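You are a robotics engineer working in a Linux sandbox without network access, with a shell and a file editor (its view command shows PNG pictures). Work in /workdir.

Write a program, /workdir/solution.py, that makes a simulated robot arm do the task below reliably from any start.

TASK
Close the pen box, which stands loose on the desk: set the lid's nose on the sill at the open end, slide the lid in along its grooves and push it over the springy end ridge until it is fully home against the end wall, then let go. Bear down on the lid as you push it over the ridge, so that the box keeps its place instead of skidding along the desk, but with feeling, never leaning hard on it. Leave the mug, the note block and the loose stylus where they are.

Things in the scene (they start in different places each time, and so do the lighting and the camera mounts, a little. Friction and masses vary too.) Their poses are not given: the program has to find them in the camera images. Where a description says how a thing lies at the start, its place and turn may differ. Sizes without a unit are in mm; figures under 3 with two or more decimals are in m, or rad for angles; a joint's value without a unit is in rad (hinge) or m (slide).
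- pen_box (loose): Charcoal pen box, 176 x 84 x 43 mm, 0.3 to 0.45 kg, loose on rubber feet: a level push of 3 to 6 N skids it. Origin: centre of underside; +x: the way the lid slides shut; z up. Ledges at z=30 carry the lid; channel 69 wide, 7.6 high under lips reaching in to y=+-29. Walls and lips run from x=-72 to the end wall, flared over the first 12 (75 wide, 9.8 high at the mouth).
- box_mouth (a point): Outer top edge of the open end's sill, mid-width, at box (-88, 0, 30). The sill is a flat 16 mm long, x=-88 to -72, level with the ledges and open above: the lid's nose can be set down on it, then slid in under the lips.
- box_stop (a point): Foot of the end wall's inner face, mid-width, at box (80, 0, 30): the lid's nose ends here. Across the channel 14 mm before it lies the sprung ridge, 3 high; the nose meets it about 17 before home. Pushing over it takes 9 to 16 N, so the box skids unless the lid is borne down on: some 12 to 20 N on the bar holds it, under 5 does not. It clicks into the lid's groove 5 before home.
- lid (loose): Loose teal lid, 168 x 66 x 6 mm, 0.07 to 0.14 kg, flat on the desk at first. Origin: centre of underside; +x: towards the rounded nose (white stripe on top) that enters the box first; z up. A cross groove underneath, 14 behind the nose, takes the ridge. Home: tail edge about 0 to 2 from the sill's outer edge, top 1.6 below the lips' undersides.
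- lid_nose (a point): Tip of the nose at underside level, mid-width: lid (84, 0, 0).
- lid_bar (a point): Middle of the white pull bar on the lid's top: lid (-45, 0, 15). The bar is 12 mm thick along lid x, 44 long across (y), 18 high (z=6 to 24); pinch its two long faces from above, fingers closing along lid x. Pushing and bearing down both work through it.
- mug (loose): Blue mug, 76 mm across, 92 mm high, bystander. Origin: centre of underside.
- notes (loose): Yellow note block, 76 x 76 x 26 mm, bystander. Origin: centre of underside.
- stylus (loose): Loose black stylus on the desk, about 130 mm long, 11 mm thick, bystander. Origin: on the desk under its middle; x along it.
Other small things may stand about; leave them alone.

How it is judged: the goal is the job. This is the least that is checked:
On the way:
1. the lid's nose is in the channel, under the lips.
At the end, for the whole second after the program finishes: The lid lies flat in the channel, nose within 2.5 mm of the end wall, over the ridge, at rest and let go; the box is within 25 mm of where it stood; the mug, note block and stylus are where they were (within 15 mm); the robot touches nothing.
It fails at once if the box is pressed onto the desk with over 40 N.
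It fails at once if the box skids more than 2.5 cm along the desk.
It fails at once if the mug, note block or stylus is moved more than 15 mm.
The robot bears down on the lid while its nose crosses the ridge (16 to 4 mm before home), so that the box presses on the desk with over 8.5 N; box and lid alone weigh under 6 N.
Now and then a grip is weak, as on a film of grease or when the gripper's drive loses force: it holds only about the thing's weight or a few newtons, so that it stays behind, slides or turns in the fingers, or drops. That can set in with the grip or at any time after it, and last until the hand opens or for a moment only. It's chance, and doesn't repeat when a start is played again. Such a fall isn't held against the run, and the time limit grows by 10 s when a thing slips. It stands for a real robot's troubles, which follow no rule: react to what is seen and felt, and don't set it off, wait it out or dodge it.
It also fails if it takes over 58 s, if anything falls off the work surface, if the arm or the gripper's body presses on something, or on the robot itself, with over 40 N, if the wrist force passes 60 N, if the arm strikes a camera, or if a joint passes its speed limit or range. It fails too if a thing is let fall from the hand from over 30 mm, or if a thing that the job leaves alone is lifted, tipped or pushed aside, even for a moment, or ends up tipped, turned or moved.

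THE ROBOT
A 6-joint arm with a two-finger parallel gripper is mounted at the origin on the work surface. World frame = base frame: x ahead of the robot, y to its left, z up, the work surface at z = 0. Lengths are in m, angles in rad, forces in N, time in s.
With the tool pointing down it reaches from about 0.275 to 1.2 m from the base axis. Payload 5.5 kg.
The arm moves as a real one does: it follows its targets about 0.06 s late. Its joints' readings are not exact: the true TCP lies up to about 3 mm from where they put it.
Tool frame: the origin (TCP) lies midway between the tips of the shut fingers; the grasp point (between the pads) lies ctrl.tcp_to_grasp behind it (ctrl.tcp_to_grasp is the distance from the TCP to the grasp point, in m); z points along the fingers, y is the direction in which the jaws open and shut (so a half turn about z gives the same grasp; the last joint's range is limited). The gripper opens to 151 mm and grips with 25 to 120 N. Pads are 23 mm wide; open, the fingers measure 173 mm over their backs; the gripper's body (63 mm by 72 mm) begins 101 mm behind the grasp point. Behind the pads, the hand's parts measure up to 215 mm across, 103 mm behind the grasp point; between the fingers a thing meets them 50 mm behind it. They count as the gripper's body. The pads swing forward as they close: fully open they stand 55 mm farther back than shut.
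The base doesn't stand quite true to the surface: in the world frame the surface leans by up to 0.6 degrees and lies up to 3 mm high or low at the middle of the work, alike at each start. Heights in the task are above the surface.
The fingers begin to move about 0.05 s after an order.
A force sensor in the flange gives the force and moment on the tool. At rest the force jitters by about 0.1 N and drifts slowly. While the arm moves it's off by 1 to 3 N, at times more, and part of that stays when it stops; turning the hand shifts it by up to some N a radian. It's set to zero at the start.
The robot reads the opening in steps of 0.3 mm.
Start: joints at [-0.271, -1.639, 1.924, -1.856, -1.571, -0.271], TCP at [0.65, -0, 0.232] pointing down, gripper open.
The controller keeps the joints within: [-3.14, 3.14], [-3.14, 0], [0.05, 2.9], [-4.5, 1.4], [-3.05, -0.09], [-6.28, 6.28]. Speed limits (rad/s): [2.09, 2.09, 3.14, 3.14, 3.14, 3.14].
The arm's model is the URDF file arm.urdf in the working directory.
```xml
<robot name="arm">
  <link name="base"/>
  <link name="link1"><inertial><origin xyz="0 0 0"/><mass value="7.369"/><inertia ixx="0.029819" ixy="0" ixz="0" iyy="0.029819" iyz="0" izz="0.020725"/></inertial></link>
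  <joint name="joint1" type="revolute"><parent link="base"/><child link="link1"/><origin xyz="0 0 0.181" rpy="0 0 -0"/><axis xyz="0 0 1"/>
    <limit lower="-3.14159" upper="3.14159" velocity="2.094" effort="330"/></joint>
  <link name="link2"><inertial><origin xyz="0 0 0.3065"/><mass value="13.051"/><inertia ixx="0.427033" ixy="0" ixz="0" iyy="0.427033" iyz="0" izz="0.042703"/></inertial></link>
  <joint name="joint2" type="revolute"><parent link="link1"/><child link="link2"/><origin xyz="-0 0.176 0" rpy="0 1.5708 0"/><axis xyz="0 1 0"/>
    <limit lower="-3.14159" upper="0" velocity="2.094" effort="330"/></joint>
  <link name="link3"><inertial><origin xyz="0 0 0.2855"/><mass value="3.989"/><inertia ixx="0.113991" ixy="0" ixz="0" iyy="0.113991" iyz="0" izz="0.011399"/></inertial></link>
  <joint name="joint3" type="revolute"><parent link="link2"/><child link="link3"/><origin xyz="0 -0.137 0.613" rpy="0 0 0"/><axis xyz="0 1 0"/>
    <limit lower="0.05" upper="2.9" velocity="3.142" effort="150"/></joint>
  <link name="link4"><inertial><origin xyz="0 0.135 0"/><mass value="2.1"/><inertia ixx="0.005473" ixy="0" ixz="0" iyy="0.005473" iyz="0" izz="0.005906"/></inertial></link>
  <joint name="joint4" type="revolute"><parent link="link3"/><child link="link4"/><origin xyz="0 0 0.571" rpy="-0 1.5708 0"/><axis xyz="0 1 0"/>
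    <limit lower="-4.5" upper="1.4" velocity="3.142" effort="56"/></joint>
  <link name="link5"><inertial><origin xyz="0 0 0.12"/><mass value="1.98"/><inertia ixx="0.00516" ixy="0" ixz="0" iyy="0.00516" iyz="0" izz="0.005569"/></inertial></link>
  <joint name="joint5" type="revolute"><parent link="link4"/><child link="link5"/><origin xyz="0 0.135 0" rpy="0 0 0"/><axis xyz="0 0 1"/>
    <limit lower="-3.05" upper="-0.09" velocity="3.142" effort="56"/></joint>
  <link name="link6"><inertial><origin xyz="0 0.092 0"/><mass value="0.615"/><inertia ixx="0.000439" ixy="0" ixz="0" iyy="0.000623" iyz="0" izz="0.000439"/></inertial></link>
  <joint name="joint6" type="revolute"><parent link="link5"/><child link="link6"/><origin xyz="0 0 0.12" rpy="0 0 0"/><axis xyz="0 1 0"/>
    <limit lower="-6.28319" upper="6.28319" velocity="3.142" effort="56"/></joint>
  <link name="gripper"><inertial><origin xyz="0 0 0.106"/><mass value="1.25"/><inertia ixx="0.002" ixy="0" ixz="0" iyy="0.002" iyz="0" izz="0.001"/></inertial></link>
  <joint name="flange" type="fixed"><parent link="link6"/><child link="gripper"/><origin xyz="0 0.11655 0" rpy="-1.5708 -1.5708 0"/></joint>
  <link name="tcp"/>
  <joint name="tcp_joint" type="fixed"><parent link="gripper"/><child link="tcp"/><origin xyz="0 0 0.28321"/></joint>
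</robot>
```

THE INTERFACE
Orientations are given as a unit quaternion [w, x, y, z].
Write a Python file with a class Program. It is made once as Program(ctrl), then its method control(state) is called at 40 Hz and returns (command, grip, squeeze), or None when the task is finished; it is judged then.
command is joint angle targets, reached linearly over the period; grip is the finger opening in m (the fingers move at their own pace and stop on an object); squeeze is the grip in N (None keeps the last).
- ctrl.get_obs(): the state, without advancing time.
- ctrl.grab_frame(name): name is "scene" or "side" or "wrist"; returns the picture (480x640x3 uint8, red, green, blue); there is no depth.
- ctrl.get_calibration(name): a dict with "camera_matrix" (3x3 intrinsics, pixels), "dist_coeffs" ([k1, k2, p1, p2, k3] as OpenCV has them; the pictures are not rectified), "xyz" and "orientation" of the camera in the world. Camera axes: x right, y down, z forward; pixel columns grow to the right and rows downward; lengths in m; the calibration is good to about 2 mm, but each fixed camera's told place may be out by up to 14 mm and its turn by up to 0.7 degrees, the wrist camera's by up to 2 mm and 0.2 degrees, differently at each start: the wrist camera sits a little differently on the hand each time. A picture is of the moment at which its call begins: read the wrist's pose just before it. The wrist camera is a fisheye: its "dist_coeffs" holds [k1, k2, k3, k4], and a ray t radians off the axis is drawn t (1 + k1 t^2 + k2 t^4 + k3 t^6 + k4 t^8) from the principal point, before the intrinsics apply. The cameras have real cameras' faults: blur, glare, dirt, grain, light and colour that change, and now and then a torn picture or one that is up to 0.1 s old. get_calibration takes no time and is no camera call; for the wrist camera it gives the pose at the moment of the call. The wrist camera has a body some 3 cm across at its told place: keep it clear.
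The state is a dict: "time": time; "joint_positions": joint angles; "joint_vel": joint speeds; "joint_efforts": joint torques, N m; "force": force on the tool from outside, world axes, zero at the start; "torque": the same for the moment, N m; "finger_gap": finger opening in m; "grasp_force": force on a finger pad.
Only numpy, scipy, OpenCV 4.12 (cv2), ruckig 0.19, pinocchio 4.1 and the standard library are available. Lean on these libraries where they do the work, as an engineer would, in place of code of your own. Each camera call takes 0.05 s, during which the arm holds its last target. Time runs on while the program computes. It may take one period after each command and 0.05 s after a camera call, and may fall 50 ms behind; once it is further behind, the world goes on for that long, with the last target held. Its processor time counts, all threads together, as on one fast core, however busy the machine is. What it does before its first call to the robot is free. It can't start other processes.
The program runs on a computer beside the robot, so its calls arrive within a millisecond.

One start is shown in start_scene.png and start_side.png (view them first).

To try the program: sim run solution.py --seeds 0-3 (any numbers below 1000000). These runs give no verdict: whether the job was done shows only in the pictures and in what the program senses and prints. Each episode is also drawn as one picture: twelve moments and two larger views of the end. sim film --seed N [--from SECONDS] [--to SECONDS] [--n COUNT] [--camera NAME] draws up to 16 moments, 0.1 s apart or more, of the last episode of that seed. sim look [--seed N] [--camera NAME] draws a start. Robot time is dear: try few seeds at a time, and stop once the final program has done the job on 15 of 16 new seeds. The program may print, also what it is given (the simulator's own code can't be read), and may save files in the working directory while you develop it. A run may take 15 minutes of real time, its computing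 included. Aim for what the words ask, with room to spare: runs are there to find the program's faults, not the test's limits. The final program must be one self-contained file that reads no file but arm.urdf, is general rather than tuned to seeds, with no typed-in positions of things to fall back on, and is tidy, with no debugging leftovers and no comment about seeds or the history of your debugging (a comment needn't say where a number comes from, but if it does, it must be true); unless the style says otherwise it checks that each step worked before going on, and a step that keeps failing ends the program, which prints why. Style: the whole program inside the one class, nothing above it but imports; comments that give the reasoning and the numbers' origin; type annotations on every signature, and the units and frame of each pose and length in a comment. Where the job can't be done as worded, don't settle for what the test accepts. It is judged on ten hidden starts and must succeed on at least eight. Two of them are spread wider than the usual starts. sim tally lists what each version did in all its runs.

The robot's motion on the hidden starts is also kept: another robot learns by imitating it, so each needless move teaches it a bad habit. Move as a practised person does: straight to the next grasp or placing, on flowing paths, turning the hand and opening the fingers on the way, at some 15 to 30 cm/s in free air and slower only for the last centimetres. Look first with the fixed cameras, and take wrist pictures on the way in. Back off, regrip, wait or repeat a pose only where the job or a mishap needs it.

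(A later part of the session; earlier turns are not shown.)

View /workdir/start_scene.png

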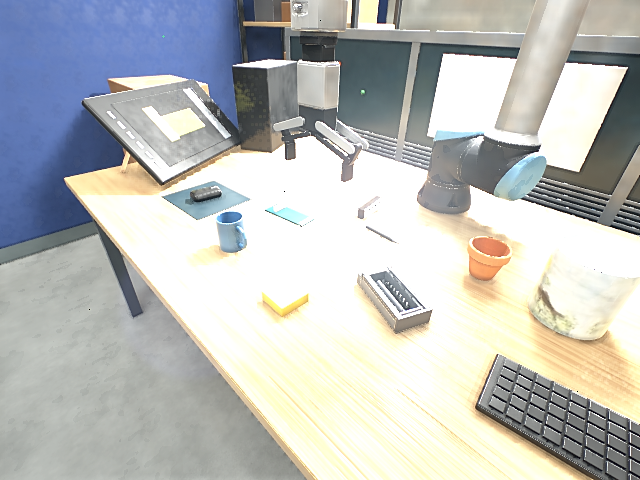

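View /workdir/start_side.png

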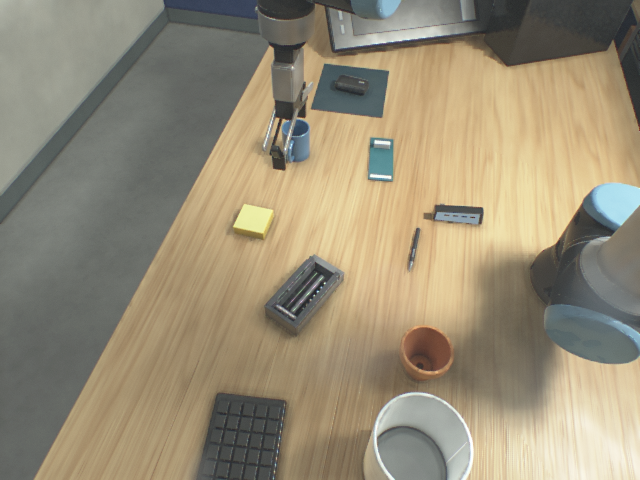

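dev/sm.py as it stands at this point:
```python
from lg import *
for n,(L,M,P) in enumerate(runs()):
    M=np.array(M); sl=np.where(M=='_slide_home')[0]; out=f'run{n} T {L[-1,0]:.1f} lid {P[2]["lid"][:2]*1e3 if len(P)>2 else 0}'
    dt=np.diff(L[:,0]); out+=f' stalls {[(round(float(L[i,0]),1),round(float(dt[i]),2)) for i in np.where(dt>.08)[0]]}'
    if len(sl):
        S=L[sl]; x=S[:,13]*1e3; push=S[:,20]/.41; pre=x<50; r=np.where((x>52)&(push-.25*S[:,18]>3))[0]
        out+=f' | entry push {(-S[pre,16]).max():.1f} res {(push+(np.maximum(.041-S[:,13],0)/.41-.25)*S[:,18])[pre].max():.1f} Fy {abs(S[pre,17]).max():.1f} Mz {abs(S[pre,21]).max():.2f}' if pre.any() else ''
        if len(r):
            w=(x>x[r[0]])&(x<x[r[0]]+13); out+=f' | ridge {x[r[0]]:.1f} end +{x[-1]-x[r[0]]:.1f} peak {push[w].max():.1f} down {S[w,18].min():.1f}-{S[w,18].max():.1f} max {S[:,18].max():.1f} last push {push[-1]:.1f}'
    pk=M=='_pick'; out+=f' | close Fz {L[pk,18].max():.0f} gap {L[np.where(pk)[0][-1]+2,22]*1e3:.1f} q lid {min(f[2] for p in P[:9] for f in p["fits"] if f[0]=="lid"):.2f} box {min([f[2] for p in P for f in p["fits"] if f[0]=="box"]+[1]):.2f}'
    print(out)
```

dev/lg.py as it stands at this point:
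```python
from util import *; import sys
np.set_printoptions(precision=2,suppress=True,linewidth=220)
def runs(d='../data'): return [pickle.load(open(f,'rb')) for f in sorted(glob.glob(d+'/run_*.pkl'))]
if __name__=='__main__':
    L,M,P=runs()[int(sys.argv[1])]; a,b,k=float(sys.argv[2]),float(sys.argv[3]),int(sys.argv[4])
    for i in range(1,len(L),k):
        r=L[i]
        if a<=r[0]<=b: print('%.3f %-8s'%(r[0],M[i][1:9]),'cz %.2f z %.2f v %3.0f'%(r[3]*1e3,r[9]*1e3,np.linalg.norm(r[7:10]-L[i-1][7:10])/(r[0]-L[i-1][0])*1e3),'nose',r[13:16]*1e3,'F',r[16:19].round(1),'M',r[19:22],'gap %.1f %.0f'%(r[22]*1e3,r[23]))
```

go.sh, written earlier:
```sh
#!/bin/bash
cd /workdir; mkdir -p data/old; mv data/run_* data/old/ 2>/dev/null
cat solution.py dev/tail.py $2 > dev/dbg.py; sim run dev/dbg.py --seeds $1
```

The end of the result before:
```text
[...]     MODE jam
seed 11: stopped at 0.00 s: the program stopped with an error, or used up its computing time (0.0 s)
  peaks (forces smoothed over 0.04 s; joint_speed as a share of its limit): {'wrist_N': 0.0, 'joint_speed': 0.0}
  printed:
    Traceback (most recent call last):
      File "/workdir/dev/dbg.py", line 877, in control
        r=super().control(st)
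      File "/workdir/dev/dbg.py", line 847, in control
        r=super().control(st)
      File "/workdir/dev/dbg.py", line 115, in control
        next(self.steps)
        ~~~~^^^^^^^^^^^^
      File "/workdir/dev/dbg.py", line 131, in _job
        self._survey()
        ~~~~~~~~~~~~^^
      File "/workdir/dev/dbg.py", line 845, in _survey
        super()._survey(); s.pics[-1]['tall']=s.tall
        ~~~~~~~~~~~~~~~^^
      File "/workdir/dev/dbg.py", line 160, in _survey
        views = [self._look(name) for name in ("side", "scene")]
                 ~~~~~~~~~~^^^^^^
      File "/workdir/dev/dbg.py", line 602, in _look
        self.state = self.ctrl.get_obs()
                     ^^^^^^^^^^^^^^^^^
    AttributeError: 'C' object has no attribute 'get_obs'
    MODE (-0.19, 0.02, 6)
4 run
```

```bash
cd /workdir/dev; sed -i 's/^        class C:/        class C:\n            def get_obs(_): return c.get_obs()/' tail.py; sed -i "s/TAG='a'/TAG='b'/" f.py; ./go.sh 8-11 dev/f.py | cut -c1-190; python3 sm.py
```

```text
seed 8: ran (15.09 s, 0.64 s of it while the program computed)
  peaks (forces smoothed over 0.04 s; joint_speed as a share of its limit): {'wrist_N': 24.37, 'joint_speed': 0.25}
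  printed:
    MODE (0.0, 0.014, 6)
    0.00 _pick lid [ 556.3 -278.7    0.     0.     0.    87. ] box [522.5 233.8   0.    0.    0.  457.5] held None nose [-429.9   18.1    0. ]
    3.77 _carry lid [ 549.9 -265.6   -0.1    0.     0.    87.3] box [522.5 233.8  -0.1   0.    0.  457.5] held [ 45.   -0.  -10.3   0.    0.    0. ] nose [-416.5   22.8    0.3]
    6.04 _set_on_sill lid [ 549.9 -265.6   -0.1    0.     0.    87.3] box [515.6 240.6   1.7   0.   -0.  456.5] held [ 43.9  -0.8 -11.2   0.    0.   -0. ] nose [-80.1   0.2  35.3]
    6.87 _slide_home lid [ 549.9 -265.6   -0.1    0.     0.    87.3] box [514.4 242.5  -0.8   0.   -0.  456.5] held [43.5 -1.7 -9.   0.   0.  -0. ] nose [-82.6  -1.9  28. ]
    FAULT at 8.7417
    8.8 s: the finger gap went from 6.2 to 8.6 mm
    8.82 _halt lid [ 549.9 -265.6   -0.1    0.     0.    87.3] box [514.4 242.5  -0.8   0.   -0.  456.5] held [43.5 -1.7 -9.   0.   0.  -0. ] nose [ 6.8 -0.3 29.3]
    8.92 _recover lid [522.4 172.4  28.4   0.   -0.   96.5] box [514.4 242.5  -0.8   0.   -0.  456.5] held None nose [13.5  0.  29.2]
    9.07 _pick lid [522.3 172.7  29.4   0.   -0.   96.5] box [514.4 241.7  -0.6   0.   -0.  456.5] held None nose [14.6 -0.  30. ]
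    9.84 _slide_home lid [522.3 172.7  29.4   0.   -0.   96.5] box [514.4 241.7  -0.6   0.   -0.  456.5] held [ 45.   -0.  -10.3   0.    0.    0. ] nose [14.5 -0.5 30.3]
    12.62 _let_go lid [516.  237.6  29.7  -0.1   0.1  96.5] box [514.4 241.7  -0.6   0.   -0.  456.5] held None nose [79.8 -1.1 30.2]
    12.79 _rise lid [516.  237.6  29.7  -0.1   0.1  96.5] box [514.4 241.7  -0.6   0.   -0.  456.5] held None nose [79.8 -1.1 30.2]
    The box is closed.
    13.74  lid [514.7 236.5  28.8   0.   -0.   96.5] box [513.9 243.   -1.2   0.   -0.  456.5] held None nose [77.4 -0.  30. ]
seed 9: ran (23.12 s, 0.82 s of it while the program computed)
  peaks (forces smoothed over 0.04 s; joint_speed as a share of its limit): {'wrist_N': 26.35, 'joint_speed': 0.29}
  printed:
    MODE (-0.076, 0.02, 6)
    0.00 _pick lid [ 577.5 -160.     0.     0.     0.   119. ] box [511.2 160.    0.    0.    0.  465. ] held None nose [-244.7   39.1    0. ]
    3.22 _carry lid [ 574.  -184.8   -0.9    0.     0.   119.2] box [511.2 160.   -0.9   0.    0.  465. ] held [ 45.    0.  -10.4   0.    0.    0. ] nose [-268.2   49.     0.3]
    4.97 _set_on_sill lid [ 574.  -184.8   -0.9    0.     0.   119.2] box [512.3 142.3  -1.   -0.   -0.  463. ] held [ 43.2   0.  -11.1   0.    0.    0. ] nose [-80.    0.1  35.3]
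    5.57 _slide_home lid [ 574.  -184.8   -0.9    0.     0.   119.2] box [511.9 142.9  -1.7  -0.   -0.  463. ] held [ 43.1  -0.2 -10.4   0.    0.    0. ] nose [-80.8  -0.7  28.1]
    FAULT at 5.8417
    5.9 s: the finger gap went from 6.2 to 8.6 mm
    5.92 _halt lid [ 574.  -184.8   -0.9    0.     0.   119.2] box [511.9 142.9  -1.7  -0.   -0.  463. ] held [ 43.1  -0.2 -10.4   0.    0.    0. ] nose [-73.6  -0.2  27.6]
    5.97 _recover lid [ 574.  -184.8   -0.9    0.     0.   119.2] box [511.9 142.9  -1.7  -0.   -0.  463. ] held [ 43.1  -0.2 -10.4   0.    0.    0. ] nose [-72.2  -0.   27.5]
    10.22 _pick lid [541.2  -2.5   0.    0.    0.  106. ] box [511.9 142.9  -1.7  -0.   -0.  463. ] held None nose [-64.4   8.4   1.7]
    13.17 _carry lid [545.   -4.4   7.4   0.   -0.  105.5] box [511.9 142.9  -1.7  -0.   -0.  463. ] held [ 45.   -0.  -10.3   0.    0.    0. ] nose [-67.8   3.6   9.7]
    14.52 _set_on_sill lid [545.   -4.4   7.4   0.   -0.  105.5] box [509.  143.9  -1.5  -0.   -0.  463.3] held [ 43.7   1.  -11.3   0.   -0.1   0.1] nose [-79.8   0.2  35.3]
    14.99 _slide_home lid [545.   -4.4   7.4   0.   -0.  105.5] box [509.1 143.7  -1.3  -0.   -0.  463.3] held [ 43.7   1.1 -11.5   0.   -0.1   0.1] nose [-79.8   0.2  28. ]
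    16.4 s: the lid jammed on its way in
    16.42 _halt lid [545.   -4.4   7.4   0.   -0.  105.5] box [509.1 143.7  -1.3  -0.   -0.  463.3] held [ 43.7   1.1 -11.5   0.   -0.1   0.1] nose [-30.6  -0.6  29. ]
    16.52 _recover lid [534.7  38.1  28.4  -0.1  -0.  103.3] box [509.1 143.7  -1.3  -0.   -0.  463.3] held None nose [-24.7  -0.7  29.8]
    16.69 _pick lid [533.7  38.9  28.8  -0.   -0.  103.2] box [508.7 144.8  -1.2  -0.   -0.  463.3] held None nose [-24.9  -0.   30. ]
    17.44 _slide_home lid [533.7  38.9  28.8  -0.   -0.  103.2] box [508.7 144.8  -1.2  -0.   -0.  463.3] held [ 45.    0.  -10.2   0.    0.    0. ] nose [-25.1  -0.3  30.2]
    20.64 _let_go lid [510.5 141.2  30.6  -0.1   0.1 103.2] box [508.7 144.8  -1.2  -0.   -0.  463.3] held None nose [80.1 -0.9 31.6]
    20.82 _rise lid [510.5 141.2  30.6  -0.1   0.1 103.2] box [508.7 144.8  -1.2  -0.   -0.  463.3] held None nose [80.1 -0.9 31.6]
    The box is closed.
    21.77  lid [509.8 139.6  28.6  -0.   -0.  103.3] box [508.8 144.1  -1.4  -0.   -0.  463.3] held None nose [79.4  0.  30. ]
seed 10: ran (20.26 s, 0.73 s of it while the program computed)
  peaks (forces smoothed over 0.04 s; joint_speed as a share of its limit): {'wrist_N': 23.66, 'joint_speed': 0.41}
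  printed:
    MODE jam
    0.00 _pick lid [ 507.5 -248.7    0.     0.     0.   102. ] box [587.5 126.2   0.    0.    0.  428.5] held None nose [-308.2  -16.6    0. ]
    3.68 _carry lid [ 500.1 -269.8   -1.1   -0.     0.   101.6] box [587.5 126.2  -1.1   0.    0.  428.5] held [ 45.    0.  -10.4   0.    0.    0. ] nose [-330.3  -18.4    0.3]
    4.4 s: the finger gap went from 6.2 to 9.3 mm
    4.43 _halt lid [ 500.1 -269.8   -1.1   -0.     0.   101.6] box [587.5 126.2  -1.1   0.    0.  428.5] held [ 45.3  -0.3 -10.5   0.   -0.    0. ] nose [-264.   -10.6   48.8]
    4.61 _recover lid [ 500.1 -269.8   -1.1   -0.     0.   101.6] box [587.5 126.2  -1.1   0.    0.  428.5] held [ 45.3  -0.3 -10.5   0.   -0.    0. ] nose [-231.9   -7.    54.1]
    8.51 _pick lid [ 502.5 -171.2    0.     0.     0.    91. ] box [587.5 126.2  -1.1   0.    0.  428.5] held None nose [-230.3    2.2    1.1]
    10.96 _carry lid [ 496.5 -191.2   -1.2    0.     0.    91.1] box [587.5 126.2  -1.2   0.    0.  428.5] held [ 45.    0.  -10.4   0.    0.    0. ] nose [-251.3    0.1    0.3]
    12.71 _set_on_sill lid [ 496.5 -191.2   -1.2    0.     0.    91.1] box [578.  113.2  -1.7  -0.   -0.  429.5] held [ 44.8  -0.4 -11.2  -0.   -0.1   0.1] nose [-79.8  -6.8  35.4]
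    13.23 _slide_home lid [ 496.5 -191.2   -1.2    0.     0.    91.1] box [578.  113.3  -1.9  -0.   -0.  429.5] held [ 44.8  -0.5 -11.1  -0.   -0.1   0.1] nose [-80.1  -7.1  28.2]
    17.78 _let_go lid [578.9 109.9  26.4  -0.2   0.   69.4] box [578.  113.3  -1.9  -0.   -0.  429.5] held None nose [81.1 -2.1 28.2]
    17.96 _rise lid [578.9 109.9  26.4  -0.2   0.   69.4] box [578.  113.3  -1.9  -0.   -0.  429.5] held None nose [81.1 -2.1 28.2]
    The box is closed.
    18.91  lid [577.9 110.5  29.1  -0.   -0.   69.1] box [579.  113.5  -0.9  -0.   -0.  429.2] held None nose [80.8 -0.  30. ]
seed 11: ran (21.05 s, 0.53 s of it while the program computed)
  peaks (forces smoothed over 0.04 s; joint_speed as a share of its limit): {'wrist_N': 23.35, 'joint_speed': 0.37}
  printed:
    MODE (-0.19, 0.02, 6)
    0.00 _pick lid [ 470.  -161.2    0.     0.     0.    87. ] box [468.8 170.    0.    0.    0.  431. ] held None nose [-232.   -85.9    0. ]
    3.34 _carry lid [ 457.7 -153.3   -1.3   -0.     0.    87.6] box [468.8 170.   -1.3   0.    0.  431. ] held [ 45.    0.  -10.4   0.    0.    0. ] nose [-229.1  -71.3    0.3]
    FAULT at 4.0917
    4.2 s: the finger gap went from 6.2 to 8.6 mm
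    4.17 _halt lid [ 457.7 -153.3   -1.3   -0.     0.    87.6] box [468.8 170.   -1.3   0.    0.  431. ] held [ 42.9  -0.7 -11.6   0.    0.    0. ] nose [-176.3  -28.7   53.6]
    4.37 _recover lid [ 457.7 -153.3   -1.3   -0.     0.    87.6] box [468.8 170.   -1.3   0.    0.  431. ] held [ 42.9  -0.7 -11.6   0.    0.    0. ] nose [-152.4  -10.5   55.4]
    8.34 _pick lid [416.2 -70.    0.    0.    0.   72. ] box [468.8 170.   -1.3   0.    0.  431. ] held None nose [-160.   -27.1    1.3]
    10.78 _carry lid [404.8 -61.3  -1.8  -0.    0.   71.9] box [468.8 170.   -1.8   0.    0.  431. ] held [ 45.    0.  -10.4   0.    0.    0. ] nose [-155.7  -14.     0.3]
    10.9 s: the finger gap went from 6.2 to 11.0 mm
    10.93 _halt lid [404.8 -61.3  -1.8  -0.    0.   71.9] box [468.8 170.   -1.8   0.    0.  431. ] held [ 45.    0.  -10.4   0.    0.    0. ] nose [-155.5  -13.6    0.6]
    10.97 _recover lid [404.8 -61.3  -1.8  -0.    0.   71.9] box [468.8 170.   -1.8   0.    0.  431. ] held [ 45.    0.  -10.4   0.    0.    0. ] nose [-155.5  -13.4    1.5]
    11.30 _pick lid [404.6 -64.1  -1.8   0.    0.   71.6] box [468.8 170.   -1.8   0.    0.  431. ] held None nose [-158.2  -14.7    0. ]
    12.05 _carry lid [404.6 -64.1  -1.8   0.    0.   71.6] box [468.8 170.   -1.8   0.    0.  431. ] held [ 45.   -0.  -10.4   0.    0.    0. ] nose [-158.4  -15.2    0.3]
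    13.40 _set_on_sill lid [404.6 -64.1  -1.8   0.    0.   71.6] box [460.2 173.7  -0.4  -0.   -0.  430.8] held [ 42.5  -0.1 -12.    0.    0.1  -0. ] nose [-80.5  -0.1  35.2]
    14.07 _slide_home lid [404.6 -64.1  -1.8   0.    0.   71.6] box [460.1 174.7  -1.7  -0.   -0.  430.8] held [ 42.3  -0.5 -10.9   0.    0.1  -0. ] nose [-81.4  -1.   27.8]
    18.57 _let_go lid [459.6 170.1  26.9  -0.1   0.   70.7] box [460.1 174.7  -1.7  -0.   -0.  430.8] held None nose [79.5 -1.  28.5]
    18.75 _rise lid [459.6 170.1  26.9  -0.1   0.   70.7] box [460.1 174.7  -1.7  -0.   -0.  430.8] held None nose [79.5 -1.  28.5]
    The box is closed.
    19.70  lid [458.3 170.5  27.9  -0.   -0.   70.9] box [460.  175.4  -2.1  -0.   -0.  430.9] held None nose [78.8 -0.  30. ]
seed 8 drawn, picture: /workdir/pics/film_39_8.png
seed 9 drawn, picture: /workdir/pics/film_39_9.png
seed 10 drawn, picture: /workdir/pics/film_39_10.png
seed 11 drawn, picture: /workdir/pics/film_39_11.png
4 run
run0 T 19.7 lid [ 470.   -161.25] stalls [(0.0, 0.54), (6.8, 0.12), (8.3, 0.33)] | entry push 2.2 res 0.3 Fy 1.0 Mz 0.02 | ridge 63.0 end +16.4 peak 13.9 down 12.0-19.9 max 19.9 last push 7.2 | close Fz 16 gap 5.8 q lid 0.15 box 0.78
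run1 T 21.8 lid [ 577.5 -160. ] stalls [(0.0, 0.57), (8.7, 0.12), (10.2, 0.6), (13.6, 0.12)] | entry push 6.8 res 5.2 Fy 1.6 Mz 0.06 | ridge 63.5 end +16.4 peak 17.3 down 13.8-20.5 max 20.5 last push 5.5 | close Fz 14 gap 5.5 q lid 1.00 box 0.90
run2 T 13.7 lid [ 556.25 -278.75] stalls [(0.0, 0.77)] | entry push 1.8 res 0.3 Fy 1.6 Mz 0.05 | ridge 63.2 end +16.4 peak 13.5 down 16.0-21.4 max 21.4 last push 8.5 | close Fz 14 gap 5.5 q lid 1.00 box 0.91
run3 T 18.9 lid [ 507.5  -248.75] stalls [(0.0, 0.71), (7.0, 0.12), (8.5, 0.38)] | entry push 3.8 res 2.8 Fy 6.2 Mz 0.69 | ridge 64.4 end +16.6 peak 15.3 down 12.8-20.3 max 20.3 last push 8.3 | close Fz 17 gap 6.2 q lid 0.40 box 0.93
```

```bash
cd /workdir/dev; python3 lg.py 3 4.3 5.2 1 | cut -c1-150; python3 lg.py 0 10.6 11.3 1|cut -c1-150; python3 lg.py 1 12.9 13.5 2|cut -c1-150;  python3 lg.py 1 15.6 16.6 2|cut -c1-150; cd ..; sim film --seed 10 --from 4.2 --to 8.6 --n 12 --camera side
```

```bash
cd /workdir; sleep 20; sim film --seed 9 --from 5.8 --to 14.6 --n 12 --camera scene; ls -t pics | head -3
```

```text
4.308 carry    cz 55.64 z 50.98 v 217 nose [-291.77  -13.67   41.5 ] F [-0.   1.5  0.6] M [-0.    0.12 -0.  ] gap 6.2 73
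4.333 carry    cz 56.94 z 52.83 v 219 nose [-286.34  -13.02   43.32] F [-0.2  1.4  0.1] M [0.02 0.08 0.01] gap 6.2 73
4.358 carry    cz 58.08 z 54.49 v 222 nose [-280.82  -12.38   44.95] F [-1.5  0.8 -1.7] M [-0.02  0.07  0.02] gap 6.2 73
4.383 carry    cz 59.09 z 55.93 v 223 nose [-275.2   -11.75   46.37] F [-1.1  0.2 -1. ] M [-0.    0.04  0.  ] gap 6.2 73
4.408 carry    cz 59.97 z 57.25 v 222 nose [-269.59  -11.18   47.66] F [-0.8  0.7  0. ] M [0.01 0.04 0.  ] gap 6.2 73
4.433 halt     cz 61.67 z 58.38 v 223 nose [-263.95  -10.61   48.76] F [-1.6 -0.1 -0.7] M [ 0.02  0.07 -0.  ] gap 9.3 40
4.458 halt     cz 62.44 z 59.37 v 230 nose [-258.18   -9.96   49.73] F [-6.6 -0.3 -1. ] M [-0.13  0.78  0.02] gap 11.0 15
4.483 halt     cz 63.06 z 60.53 v 280 nose [-251.1    -9.41   50.83] F [-2.   1.8 -1.3] M [-0.01  0.2   0.  ] gap 11.0 15
4.508 halt     cz 63.52 z 61.66 v 275 nose [-244.26   -8.68   51.94] F [4.9 2.2 0.5] M [ 0.13 -1.19 -0.  ] gap 11.3 10
4.533 halt     cz 63.83 z 62.49 v 206 nose [-239.22   -7.99   52.79] F [ 3.8  2.4 -0.3] M [ 0.2 -0.9 -0. ] gap 11.3 10
4.558 halt     cz 63.99 z 63.08 v 144 nose [-235.75   -7.45   53.37] F [ 2.4  0.9 -0.1] M [ 0.16 -0.61  0.  ] gap 11.3 10
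4.583 halt     cz 63.99 z 63.53 v  97 nose [-233.41   -7.14   53.79] F [ 1.7  0.8 -0.4] M [ 0.11 -0.49 -0.01] gap 11.3 10
4.608 recover  cz 63.99 z 63.83 v  61 nose [-231.94   -6.97   54.08] F [ 1.6  0.  -1. ] M [ 0.08 -0.47 -0.  ] gap 11.3 10
4.633 recover  cz 63.99 z 63.98 v  27 nose [-231.28   -6.94   54.22] F [ 1.4  0.7 -1. ] M [ 0.04 -0.32 -0.01] gap 11.3 10
4.658 recover  cz 64.00 z 64.10 v   6 nose [-231.16   -7.02   54.32] F [ 0.5  0.6 -1.4] M [-0.   -0.12 -0.01] gap 11.3 10
4.683 recover  cz 64.01 z 64.08 v   1 nose [-231.16   -7.06   54.32] F [ 0.1  0.7 -1.7] M [-0.02 -0.05 -0.02] gap 11.3 10
4.708 recover  cz 64.03 z 64.08 v   7 nose [-231.32   -7.1    54.32] F [-0.1  0.4 -1.7] M [-0.02 -0.03 -0.01] gap 11.3 10
4.733 recover  cz 64.06 z 64.04 v  10 nose [-231.56   -7.15   54.3 ] F [-0.1  0.4 -1.6] M [-0.02 -0.03 -0.01] gap 11.3 10
4.758 recover  cz 64.11 z 64.00 v  12 nose [-231.85   -7.19   54.28] F [ 0.5  0.6 -1.6] M [-0.01 -0.06 -0.01] gap 11.3 10
4.783 recover  cz 64.15 z 64.03 v  15 nose [-232.23   -7.23   54.33] F [ 0.7  1.2 -1.9] M [-0.02 -0.08 -0.02] gap 11.3 10
4.808 recover  cz 64.21 z 64.02 v  23 nose [-232.81   -7.28   54.34] F [ 0.4  0.6 -1.1] M [-0.   -0.09 -0.02] gap 11.3 10
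4.833 recover  cz 64.26 z 64.04 v  29 nose [-233.54   -7.32   54.37] F [ 0.8  0.3 -0.2] M [ 0.01 -0.11 -0.02] gap 11.3 9
4.858 recover  cz 64.31 z 64.07 v  39 nose [-234.51   -7.4    54.43] F [ 1.1  0.2 -1. ] M [ 0.01 -0.13 -0.02] gap 11.3 9
4.883 recover  cz 64.35 z 64.15 v  51 nose [-235.76   -7.53   54.53] F [ 2.   0.8 -1.1] M [ 0.01 -0.15 -0.02] gap 11.3 9
4.908 recover  cz 64.38 z 64.19 v  62 nose [-237.31   -7.66   54.59] F [ 1.3  0.5 -1.1] M [ 0.   -0.17 -0.01] gap 11.3 8
4.933 recover  cz 64.37 z 64.22 v  73 nose [-239.14   -7.79   54.65] F [ 2.  -0.1 -0.5] M [ 0.01 -0.18 -0.01] gap 11.3 7
4.958 recover  cz 64.32 z 64.31 v  90 nose [-241.35   -8.07   54.74] F [ 1.5 -0.2 -0.8] M [ 0.01 -0.2  -0.03] gap 11.3 5
4.983 recover  cz 64.22 z 64.26 v  99 nose [-243.83   -8.29   54.73] F [ 1.8  0.8 -0.6] M [ 0.   -0.13 -0.03] gap 7.5 0
5.008 recover  cz 64.06 z 64.27 v 113 nose [-246.66   -8.6    54.75] F [0.2 1.1 0.3] M [ 0.02 -0.15 -0.  ] gap 1.7 0
5.033 recover  cz 63.84 z 64.25 v 123 nose [-249.77   -8.91   54.73] F [-1.   1.6  0.2] M [ 0.01 -0.13 -0.02] gap 0.3 0
5.058 recover  cz 63.54 z 64.14 v 131 nose [-253.09   -9.26   54.64] F [-0.1 -0.2 -0.1] M [-0.   -0.1  -0.02] gap 0.0 0
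5.083 recover  cz 63.15 z 64.04 v 141 nose [-256.64   -9.67   54.54] F [ 0.2 -0.2 -0.5] M [-0.   -0.08 -0.02] gap 0.0 0
5.108 recover  cz 62.67 z 63.85 v 147 nose [-260.37  -10.08   54.36] F [-0.5  0.4 -1.1] M [-0.01 -0.06 -0.02] gap 0.0 0
5.133 recover  cz 62.10 z 63.52 v 152 nose [-264.25  -10.49   54.05] F [-0.1  1.7 -0.7] M [ 0.01 -0.04 -0.01] gap 0.0 0
5.158 recover  cz 61.42 z 63.11 v 154 nose [-268.22  -10.88   53.65] F [0.3 2.  0.3] M [-0.01 -0.03 -0.01] gap 0.0 0
5.183 recover  cz 60.63 z 62.66 v 161 nose [-272.35  -11.35   53.18] F [ 1.1  1.2 -0.6] M [-0.02 -0.02 -0.03] gap 0.0 0
10.600 pick     cz 8.24 z 8.22 v   1 nose [-155.49  -13.54   -0.53] F [ 0.9  0.6 -0.2] M [-0.01 -0.    0.01] gap 17.8 0
10.625 pick     cz 8.24 z 8.22 v   1 nose [-155.49  -13.54   -0.53] F [ 0.5  0.6 -0.2] M [0.02 0.02 0.01] gap 13.7 0
10.650 pick     cz 8.48 z 8.27 v   2 nose [-155.49  -13.54   -0.53] F [ 0.9  8.1 16.2] M [ 2.58 -0.18  0.02] gap 10.6 22
10.675 pick     cz 8.55 z 8.50 v  14 nose [-155.49  -13.54   -0.53] F [1.7 1.3 7. ] M [ 0.42 -0.28  0.06] gap 9.3 36
10.700 pick     cz 8.55 z 8.67 v   8 nose [-155.49  -13.54   -0.53] F [0.7 0.5 2.1] M [-0.01  0.02  0.02] gap 8.6 45
10.725 pick     cz 8.55 z 8.76 v   3 nose [-155.49  -13.54   -0.53] F [0.6 0.2 2.7] M [-0.16  0.01  0.03] gap 7.5 54
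10.750 pick     cz 8.61 z 8.87 v   5 nose [-155.49  -13.54   -0.53] F [1.5 1.9 7.2] M [ 0.52 -0.22  0.04] gap 6.9 62
10.775 carry    cz 8.62 z 8.98 v   6 nose [-155.7   -14.04    0.3 ] F [ 1.9  3.6 10.6] M [ 1.09 -0.46  0.06] gap 6.2 71
10.800 carry    cz 8.66 z 9.03 v   2 nose [-155.69  -14.06    0.36] F [1.5 2.2 7.7] M [ 0.58 -0.29  0.06] gap 5.8 73
10.825 carry    cz 8.79 z 9.04 v   1 nose [-155.72  -14.06    0.36] F [1.1 1.1 6.6] M [ 0.27 -0.13  0.06] gap 5.8 73
10.850 carry    cz 9.03 z 9.07 v   2 nose [-155.68  -14.07    0.4 ] F [0.5 0.2 4.3] M [-0.14 -0.02  0.06] gap 5.8 72
10.875 carry    cz 9.43 z 9.11 v   2 nose [-155.67  -14.03    0.44] F [ 0.2 -0.5  1.3] M [-0.35  0.12 -0.  ] gap 5.8 72
10.900 carry    cz 10.02 z 9.16 v   7 nose [-155.62  -13.87    0.49] F [ 0.6  0.5 -1.4] M [-0.08  0.09 -0.01] gap 6.9 64
10.925 halt     cz 11.01 z 9.24 v  10 nose [-155.54  -13.65    0.61] F [ 0.3  0.7 -1.8] M [0.02 0.05 0.  ] gap 11.0 15
10.950 halt     cz 11.01 z 9.57 v  15 nose [-155.48  -13.49    0.94] F [ 0.3  0.4 -2. ] M [ 0.01  0.03 -0.01] gap 11.3 10
10.975 recover  cz 10.64 z 10.13 v  23 nose [-155.46  -13.39    1.52] F [0.1 0.1 0.5] M [ 0.11  0.05 -0.  ] gap 11.7 6
11.000 recover  cz 10.26 z 10.67 v  21 nose [-155.46  -13.43    2.05] F [0.5 0.1 2.3] M [ 0.05 -0.05 -0.  ] gap 11.7 5
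11.025 recover  cz 9.89 z 10.84 v  10 nose [-155.51  -13.6     2.2 ] F [ 0.1 -0.1  2.1] M [ 0.04 -0.01  0.  ] gap 11.7 5
11.050 recover  cz 9.51 z 10.69 v   7 nose [-155.53  -13.69    2.05] F [ 0.2 -0.1  3. ] M [ 0.01 -0.17  0.01] gap 11.7 6
11.075 recover  cz 9.14 z 10.37 v  13 nose [-155.53  -13.73    1.73] F [ 0.1 -0.2  2.6] M [-0.02 -0.1   0.01] gap 11.7 6
11.100 recover  cz 8.76 z 9.93 v  18 nose [-155.51  -13.64    1.3 ] F [0.1 0.3 1.9] M [-0.01 -0.03  0.  ] gap 11.7 6
11.125 recover  cz 8.39 z 9.57 v  15 nose [-155.53  -13.68    0.93] F [-0.   0.1  1.8] M [-0.01 -0.01  0.01] gap 11.7 6
11.150 recover  cz 8.39 z 9.16 v  17 nose [-155.52  -13.62    0.52] F [0.4 0.5 1.8] M [-0.    0.01  0.01] gap 11.7 6
11.175 recover  cz 8.39 z 8.77 v  16 nose [-155.52  -13.62    0.52] F [0.3 0.4 1.8] M [-0.05  0.05  0.01] gap 11.7 6
11.200 recover  cz 8.39 z 8.54 v   9 nose [-155.52  -13.62    0.52] F [-0.2  0.2  1.4] M [-0.02  0.16  0.01] gap 11.7 6
11.225 recover  cz 8.39 z 8.42 v   5 nose [-155.52  -13.62    0.52] F [-0.2  0.3  1.3] M [ 0.02 -0.02 -0.  ] gap 14.1 0
11.250 recover  cz 8.39 z 8.36 v   3 nose [-155.52  -13.62    0.52] F [-0.2  0.1  1.3] M [ 0.01 -0.01 -0.01] gap 17.8 0
11.275 recover  cz 8.39 z 8.35 v   1 nose [-155.52  -13.62    0.52] F [-0.2  0.1  1.6] M [ 0.   -0.01 -0.  ] gap 22.0 0
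11.300 pick     cz 8.39 z 8.38 v   2 nose [-158.2   -14.7     0.02] F [ 0.1 -0.2  0. ] M [ 0.   -0.   -0.01] gap 26.1 0
12.942 pick     cz 17.18 z 17.17 v   1 nose [-67.03   4.46   9.15] F [-0.9  0.1 -0. ] M [-0.    0.01 -0.  ] gap 25.7 0
12.992 pick     cz 17.18 z 17.23 v   3 nose [-67.03   4.46   9.15] F [-7.  -0.1  1. ] M [-0.15  2.55 -0.05] gap 17.8 3
13.042 pick     cz 17.37 z 17.57 v  11 nose [-67.03   4.46   9.15] F [-2.8  3.6 13.9] M [ 1.23  0.39 -0.36] gap 11.0 34
13.092 pick     cz 17.58 z 17.98 v  10 nose [-67.03   4.46   9.15] F [-3.6 -0.6  7.4] M [-0.07  0.68 -0.38] gap 8.6 52
13.142 pick     cz 17.64 z 18.30 v   6 nose [-67.03   4.46   9.15] F [-4.9 -1.2  5.6] M [-0.46  1.09 -0.4 ] gap 6.9 65
13.192 carry    cz 17.65 z 18.44 v   2 nose [-67.82   3.56   9.76] F [-5.5 -1.2  5.2] M [-0.54  1.18 -0.4 ] gap 6.2 72
13.242 carry    cz 17.68 z 18.44 v   0 nose [-67.83   3.56   9.76] F [-5.2 -1.5  5.4] M [-0.66  1.07 -0.4 ] gap 6.2 72
13.292 carry    cz 17.78 z 18.41 v   4 nose [-67.96   3.57   9.76] F [-2.6 -1.5  6.4] M [-0.57  0.18 -0.36] gap 6.2 73
13.342 carry    cz 17.96 z 18.36 v  11 nose [-68.4    3.72   9.78] F [ 1.7 -0.8  8.6] M [-0.3  -1.55 -0.21] gap 6.2 74
13.392 carry    cz 18.26 z 18.43 v  31 nose [-69.56   3.81   9.91] F [3.1 0.3 8.4] M [-0.08 -1.94 -0.05] gap 6.2 74
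13.442 carry    cz 18.73 z 18.56 v  57 nose [-72.03   3.98  10.07] F [2.9 0.  4.7] M [ 0.   -1.43 -0.03] gap 6.2 73
13.492 carry    cz 19.40 z 18.71 v  86 nose [-75.9    4.3   10.24] F [ 2.2 -0.1  2.5] M [ 0.07 -1.17 -0.02] gap 6.2 72
15.642 slide_ho cz 43.55 z 43.53 v  30 nose [-63.61  -0.02  27.6 ] F [-0.9 -0.3  2.5] M [ 0.02 -0.13 -0.01] gap 5.5 71
15.692 slide_ho cz 43.38 z 43.54 v  30 nose [-62.08  -0.01  27.61] F [-0.4  0.   2.2] M [ 0.02 -0.14 -0.  ] gap 5.5 71
15.742 slide_ho cz 43.13 z 43.52 v  29 nose [-60.54  -0.02  27.69] F [-0.  -0.4  2.4] M [ 0.02 -0.16 -0.01] gap 5.5 71
15.792 slide_ho cz 42.89 z 43.25 v  29 nose [-59.06   0.01  27.68] F [-0.3 -0.3  2.2] M [ 0.02 -0.13 -0.01] gap 5.5 71
15.842 slide_ho cz 42.63 z 43.00 v  31 nose [-57.53  -0.    27.7 ] F [-0.5 -0.1  2.1] M [ 0.02 -0.12 -0.01] gap 5.5 71
15.892 slide_ho cz 42.33 z 42.76 v  32 nose [-56.04   0.    27.74] F [-0.4 -0.3  2.2] M [ 0.02 -0.11 -0.01] gap 5.5 71
15.942 slide_ho cz 41.98 z 42.48 v  31 nose [-54.5    0.    27.74] F [-0.5  0.3  2.4] M [ 0.03 -0.07  0.  ] gap 5.5 71
15.992 slide_ho cz 41.66 z 42.17 v  35 nose [-52.76  -0.05  27.76] F [-0.4 -0.2  2.8] M [ 0.03 -0.04  0.  ] gap 5.5 71
16.042 slide_ho cz 41.32 z 41.89 v  37 nose [-50.92  -0.1   27.82] F [-1.   0.6  2.7] M [ 0.02 -0.01  0.01] gap 5.5 71
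16.092 slide_ho cz 40.97 z 41.51 v  42 nose [-48.84  -0.07  27.83] F [-0.3  0.1  3.2] M [0.02 0.01 0.  ] gap 5.5 71
16.142 slide_ho cz 40.54 z 41.25 v  43 nose [-46.62  -0.14  27.98] F [-0.3 -0.2  2.9] M [0.01 0.03 0.  ] gap 5.5 71
16.192 slide_ho cz 40.08 z 40.85 v  48 nose [-44.17  -0.13  28.02] F [-0.2  0.1  3.2] M [ 0.03  0.06 -0.  ] gap 5.5 71
16.242 slide_ho cz 39.61 z 40.45 v  52 nose [-41.5   -0.19  28.12] F [-0.7  0.1  3.8] M [0.01 0.08 0.  ] gap 5.5 71
16.292 slide_ho cz 39.16 z 39.98 v  60 nose [-38.49  -0.18  28.2 ] F [-1.   0.5  4.9] M [0.02 0.11 0.  ] gap 5.5 71
16.342 slide_ho cz 38.70 z 39.60 v  64 nose [-35.36  -0.26  28.39] F [-1.6 -0.2  5.5] M [0.05 0.33 0.  ] gap 5.5 72
16.392 slide_ho cz 39.21 z 39.32 v  62 nose [-32.19  -0.4   28.67] F [-6.8 -0.5 10.2] M [0.23 2.45 0.03] gap 5.5 72
16.442 halt     cz 39.23 z 39.70 v  71 nose [-28.86  -0.74  29.26] F [-4.1 -0.6  8.4] M [ 0.03  1.8  -0.  ] gap 5.5 72
16.492 halt     cz 39.23 z 39.90 v  58 nose [-25.6   -0.73  29.65] F [-4.1  0.4  8.4] M [ 0.05  1.75 -0.  ] gap 5.5 71
16.542 recover  cz 39.23 z 40.00 v  19 nose [-24.69  -0.71  29.78] F [-4.8 -0.3  8.5] M [0.03 1.76 0.  ] gap 5.5 71
16.592 recover  cz 39.23 z 39.99 v   4 nose [-24.69  -0.71  29.78] F [-1.1 -0.7  2.6] M [-0.2   0.32 -0.02] gap 8.2 44
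picture: /workdir/pics/part_2_10.png
```

```text
picture: /workdir/pics/part_3_9.png
part_3_9.png
part_2_10.png
film_39_11.png
```

View /workdir/pics/part_3_9.png

View /workdir/pics/part_2_10.png

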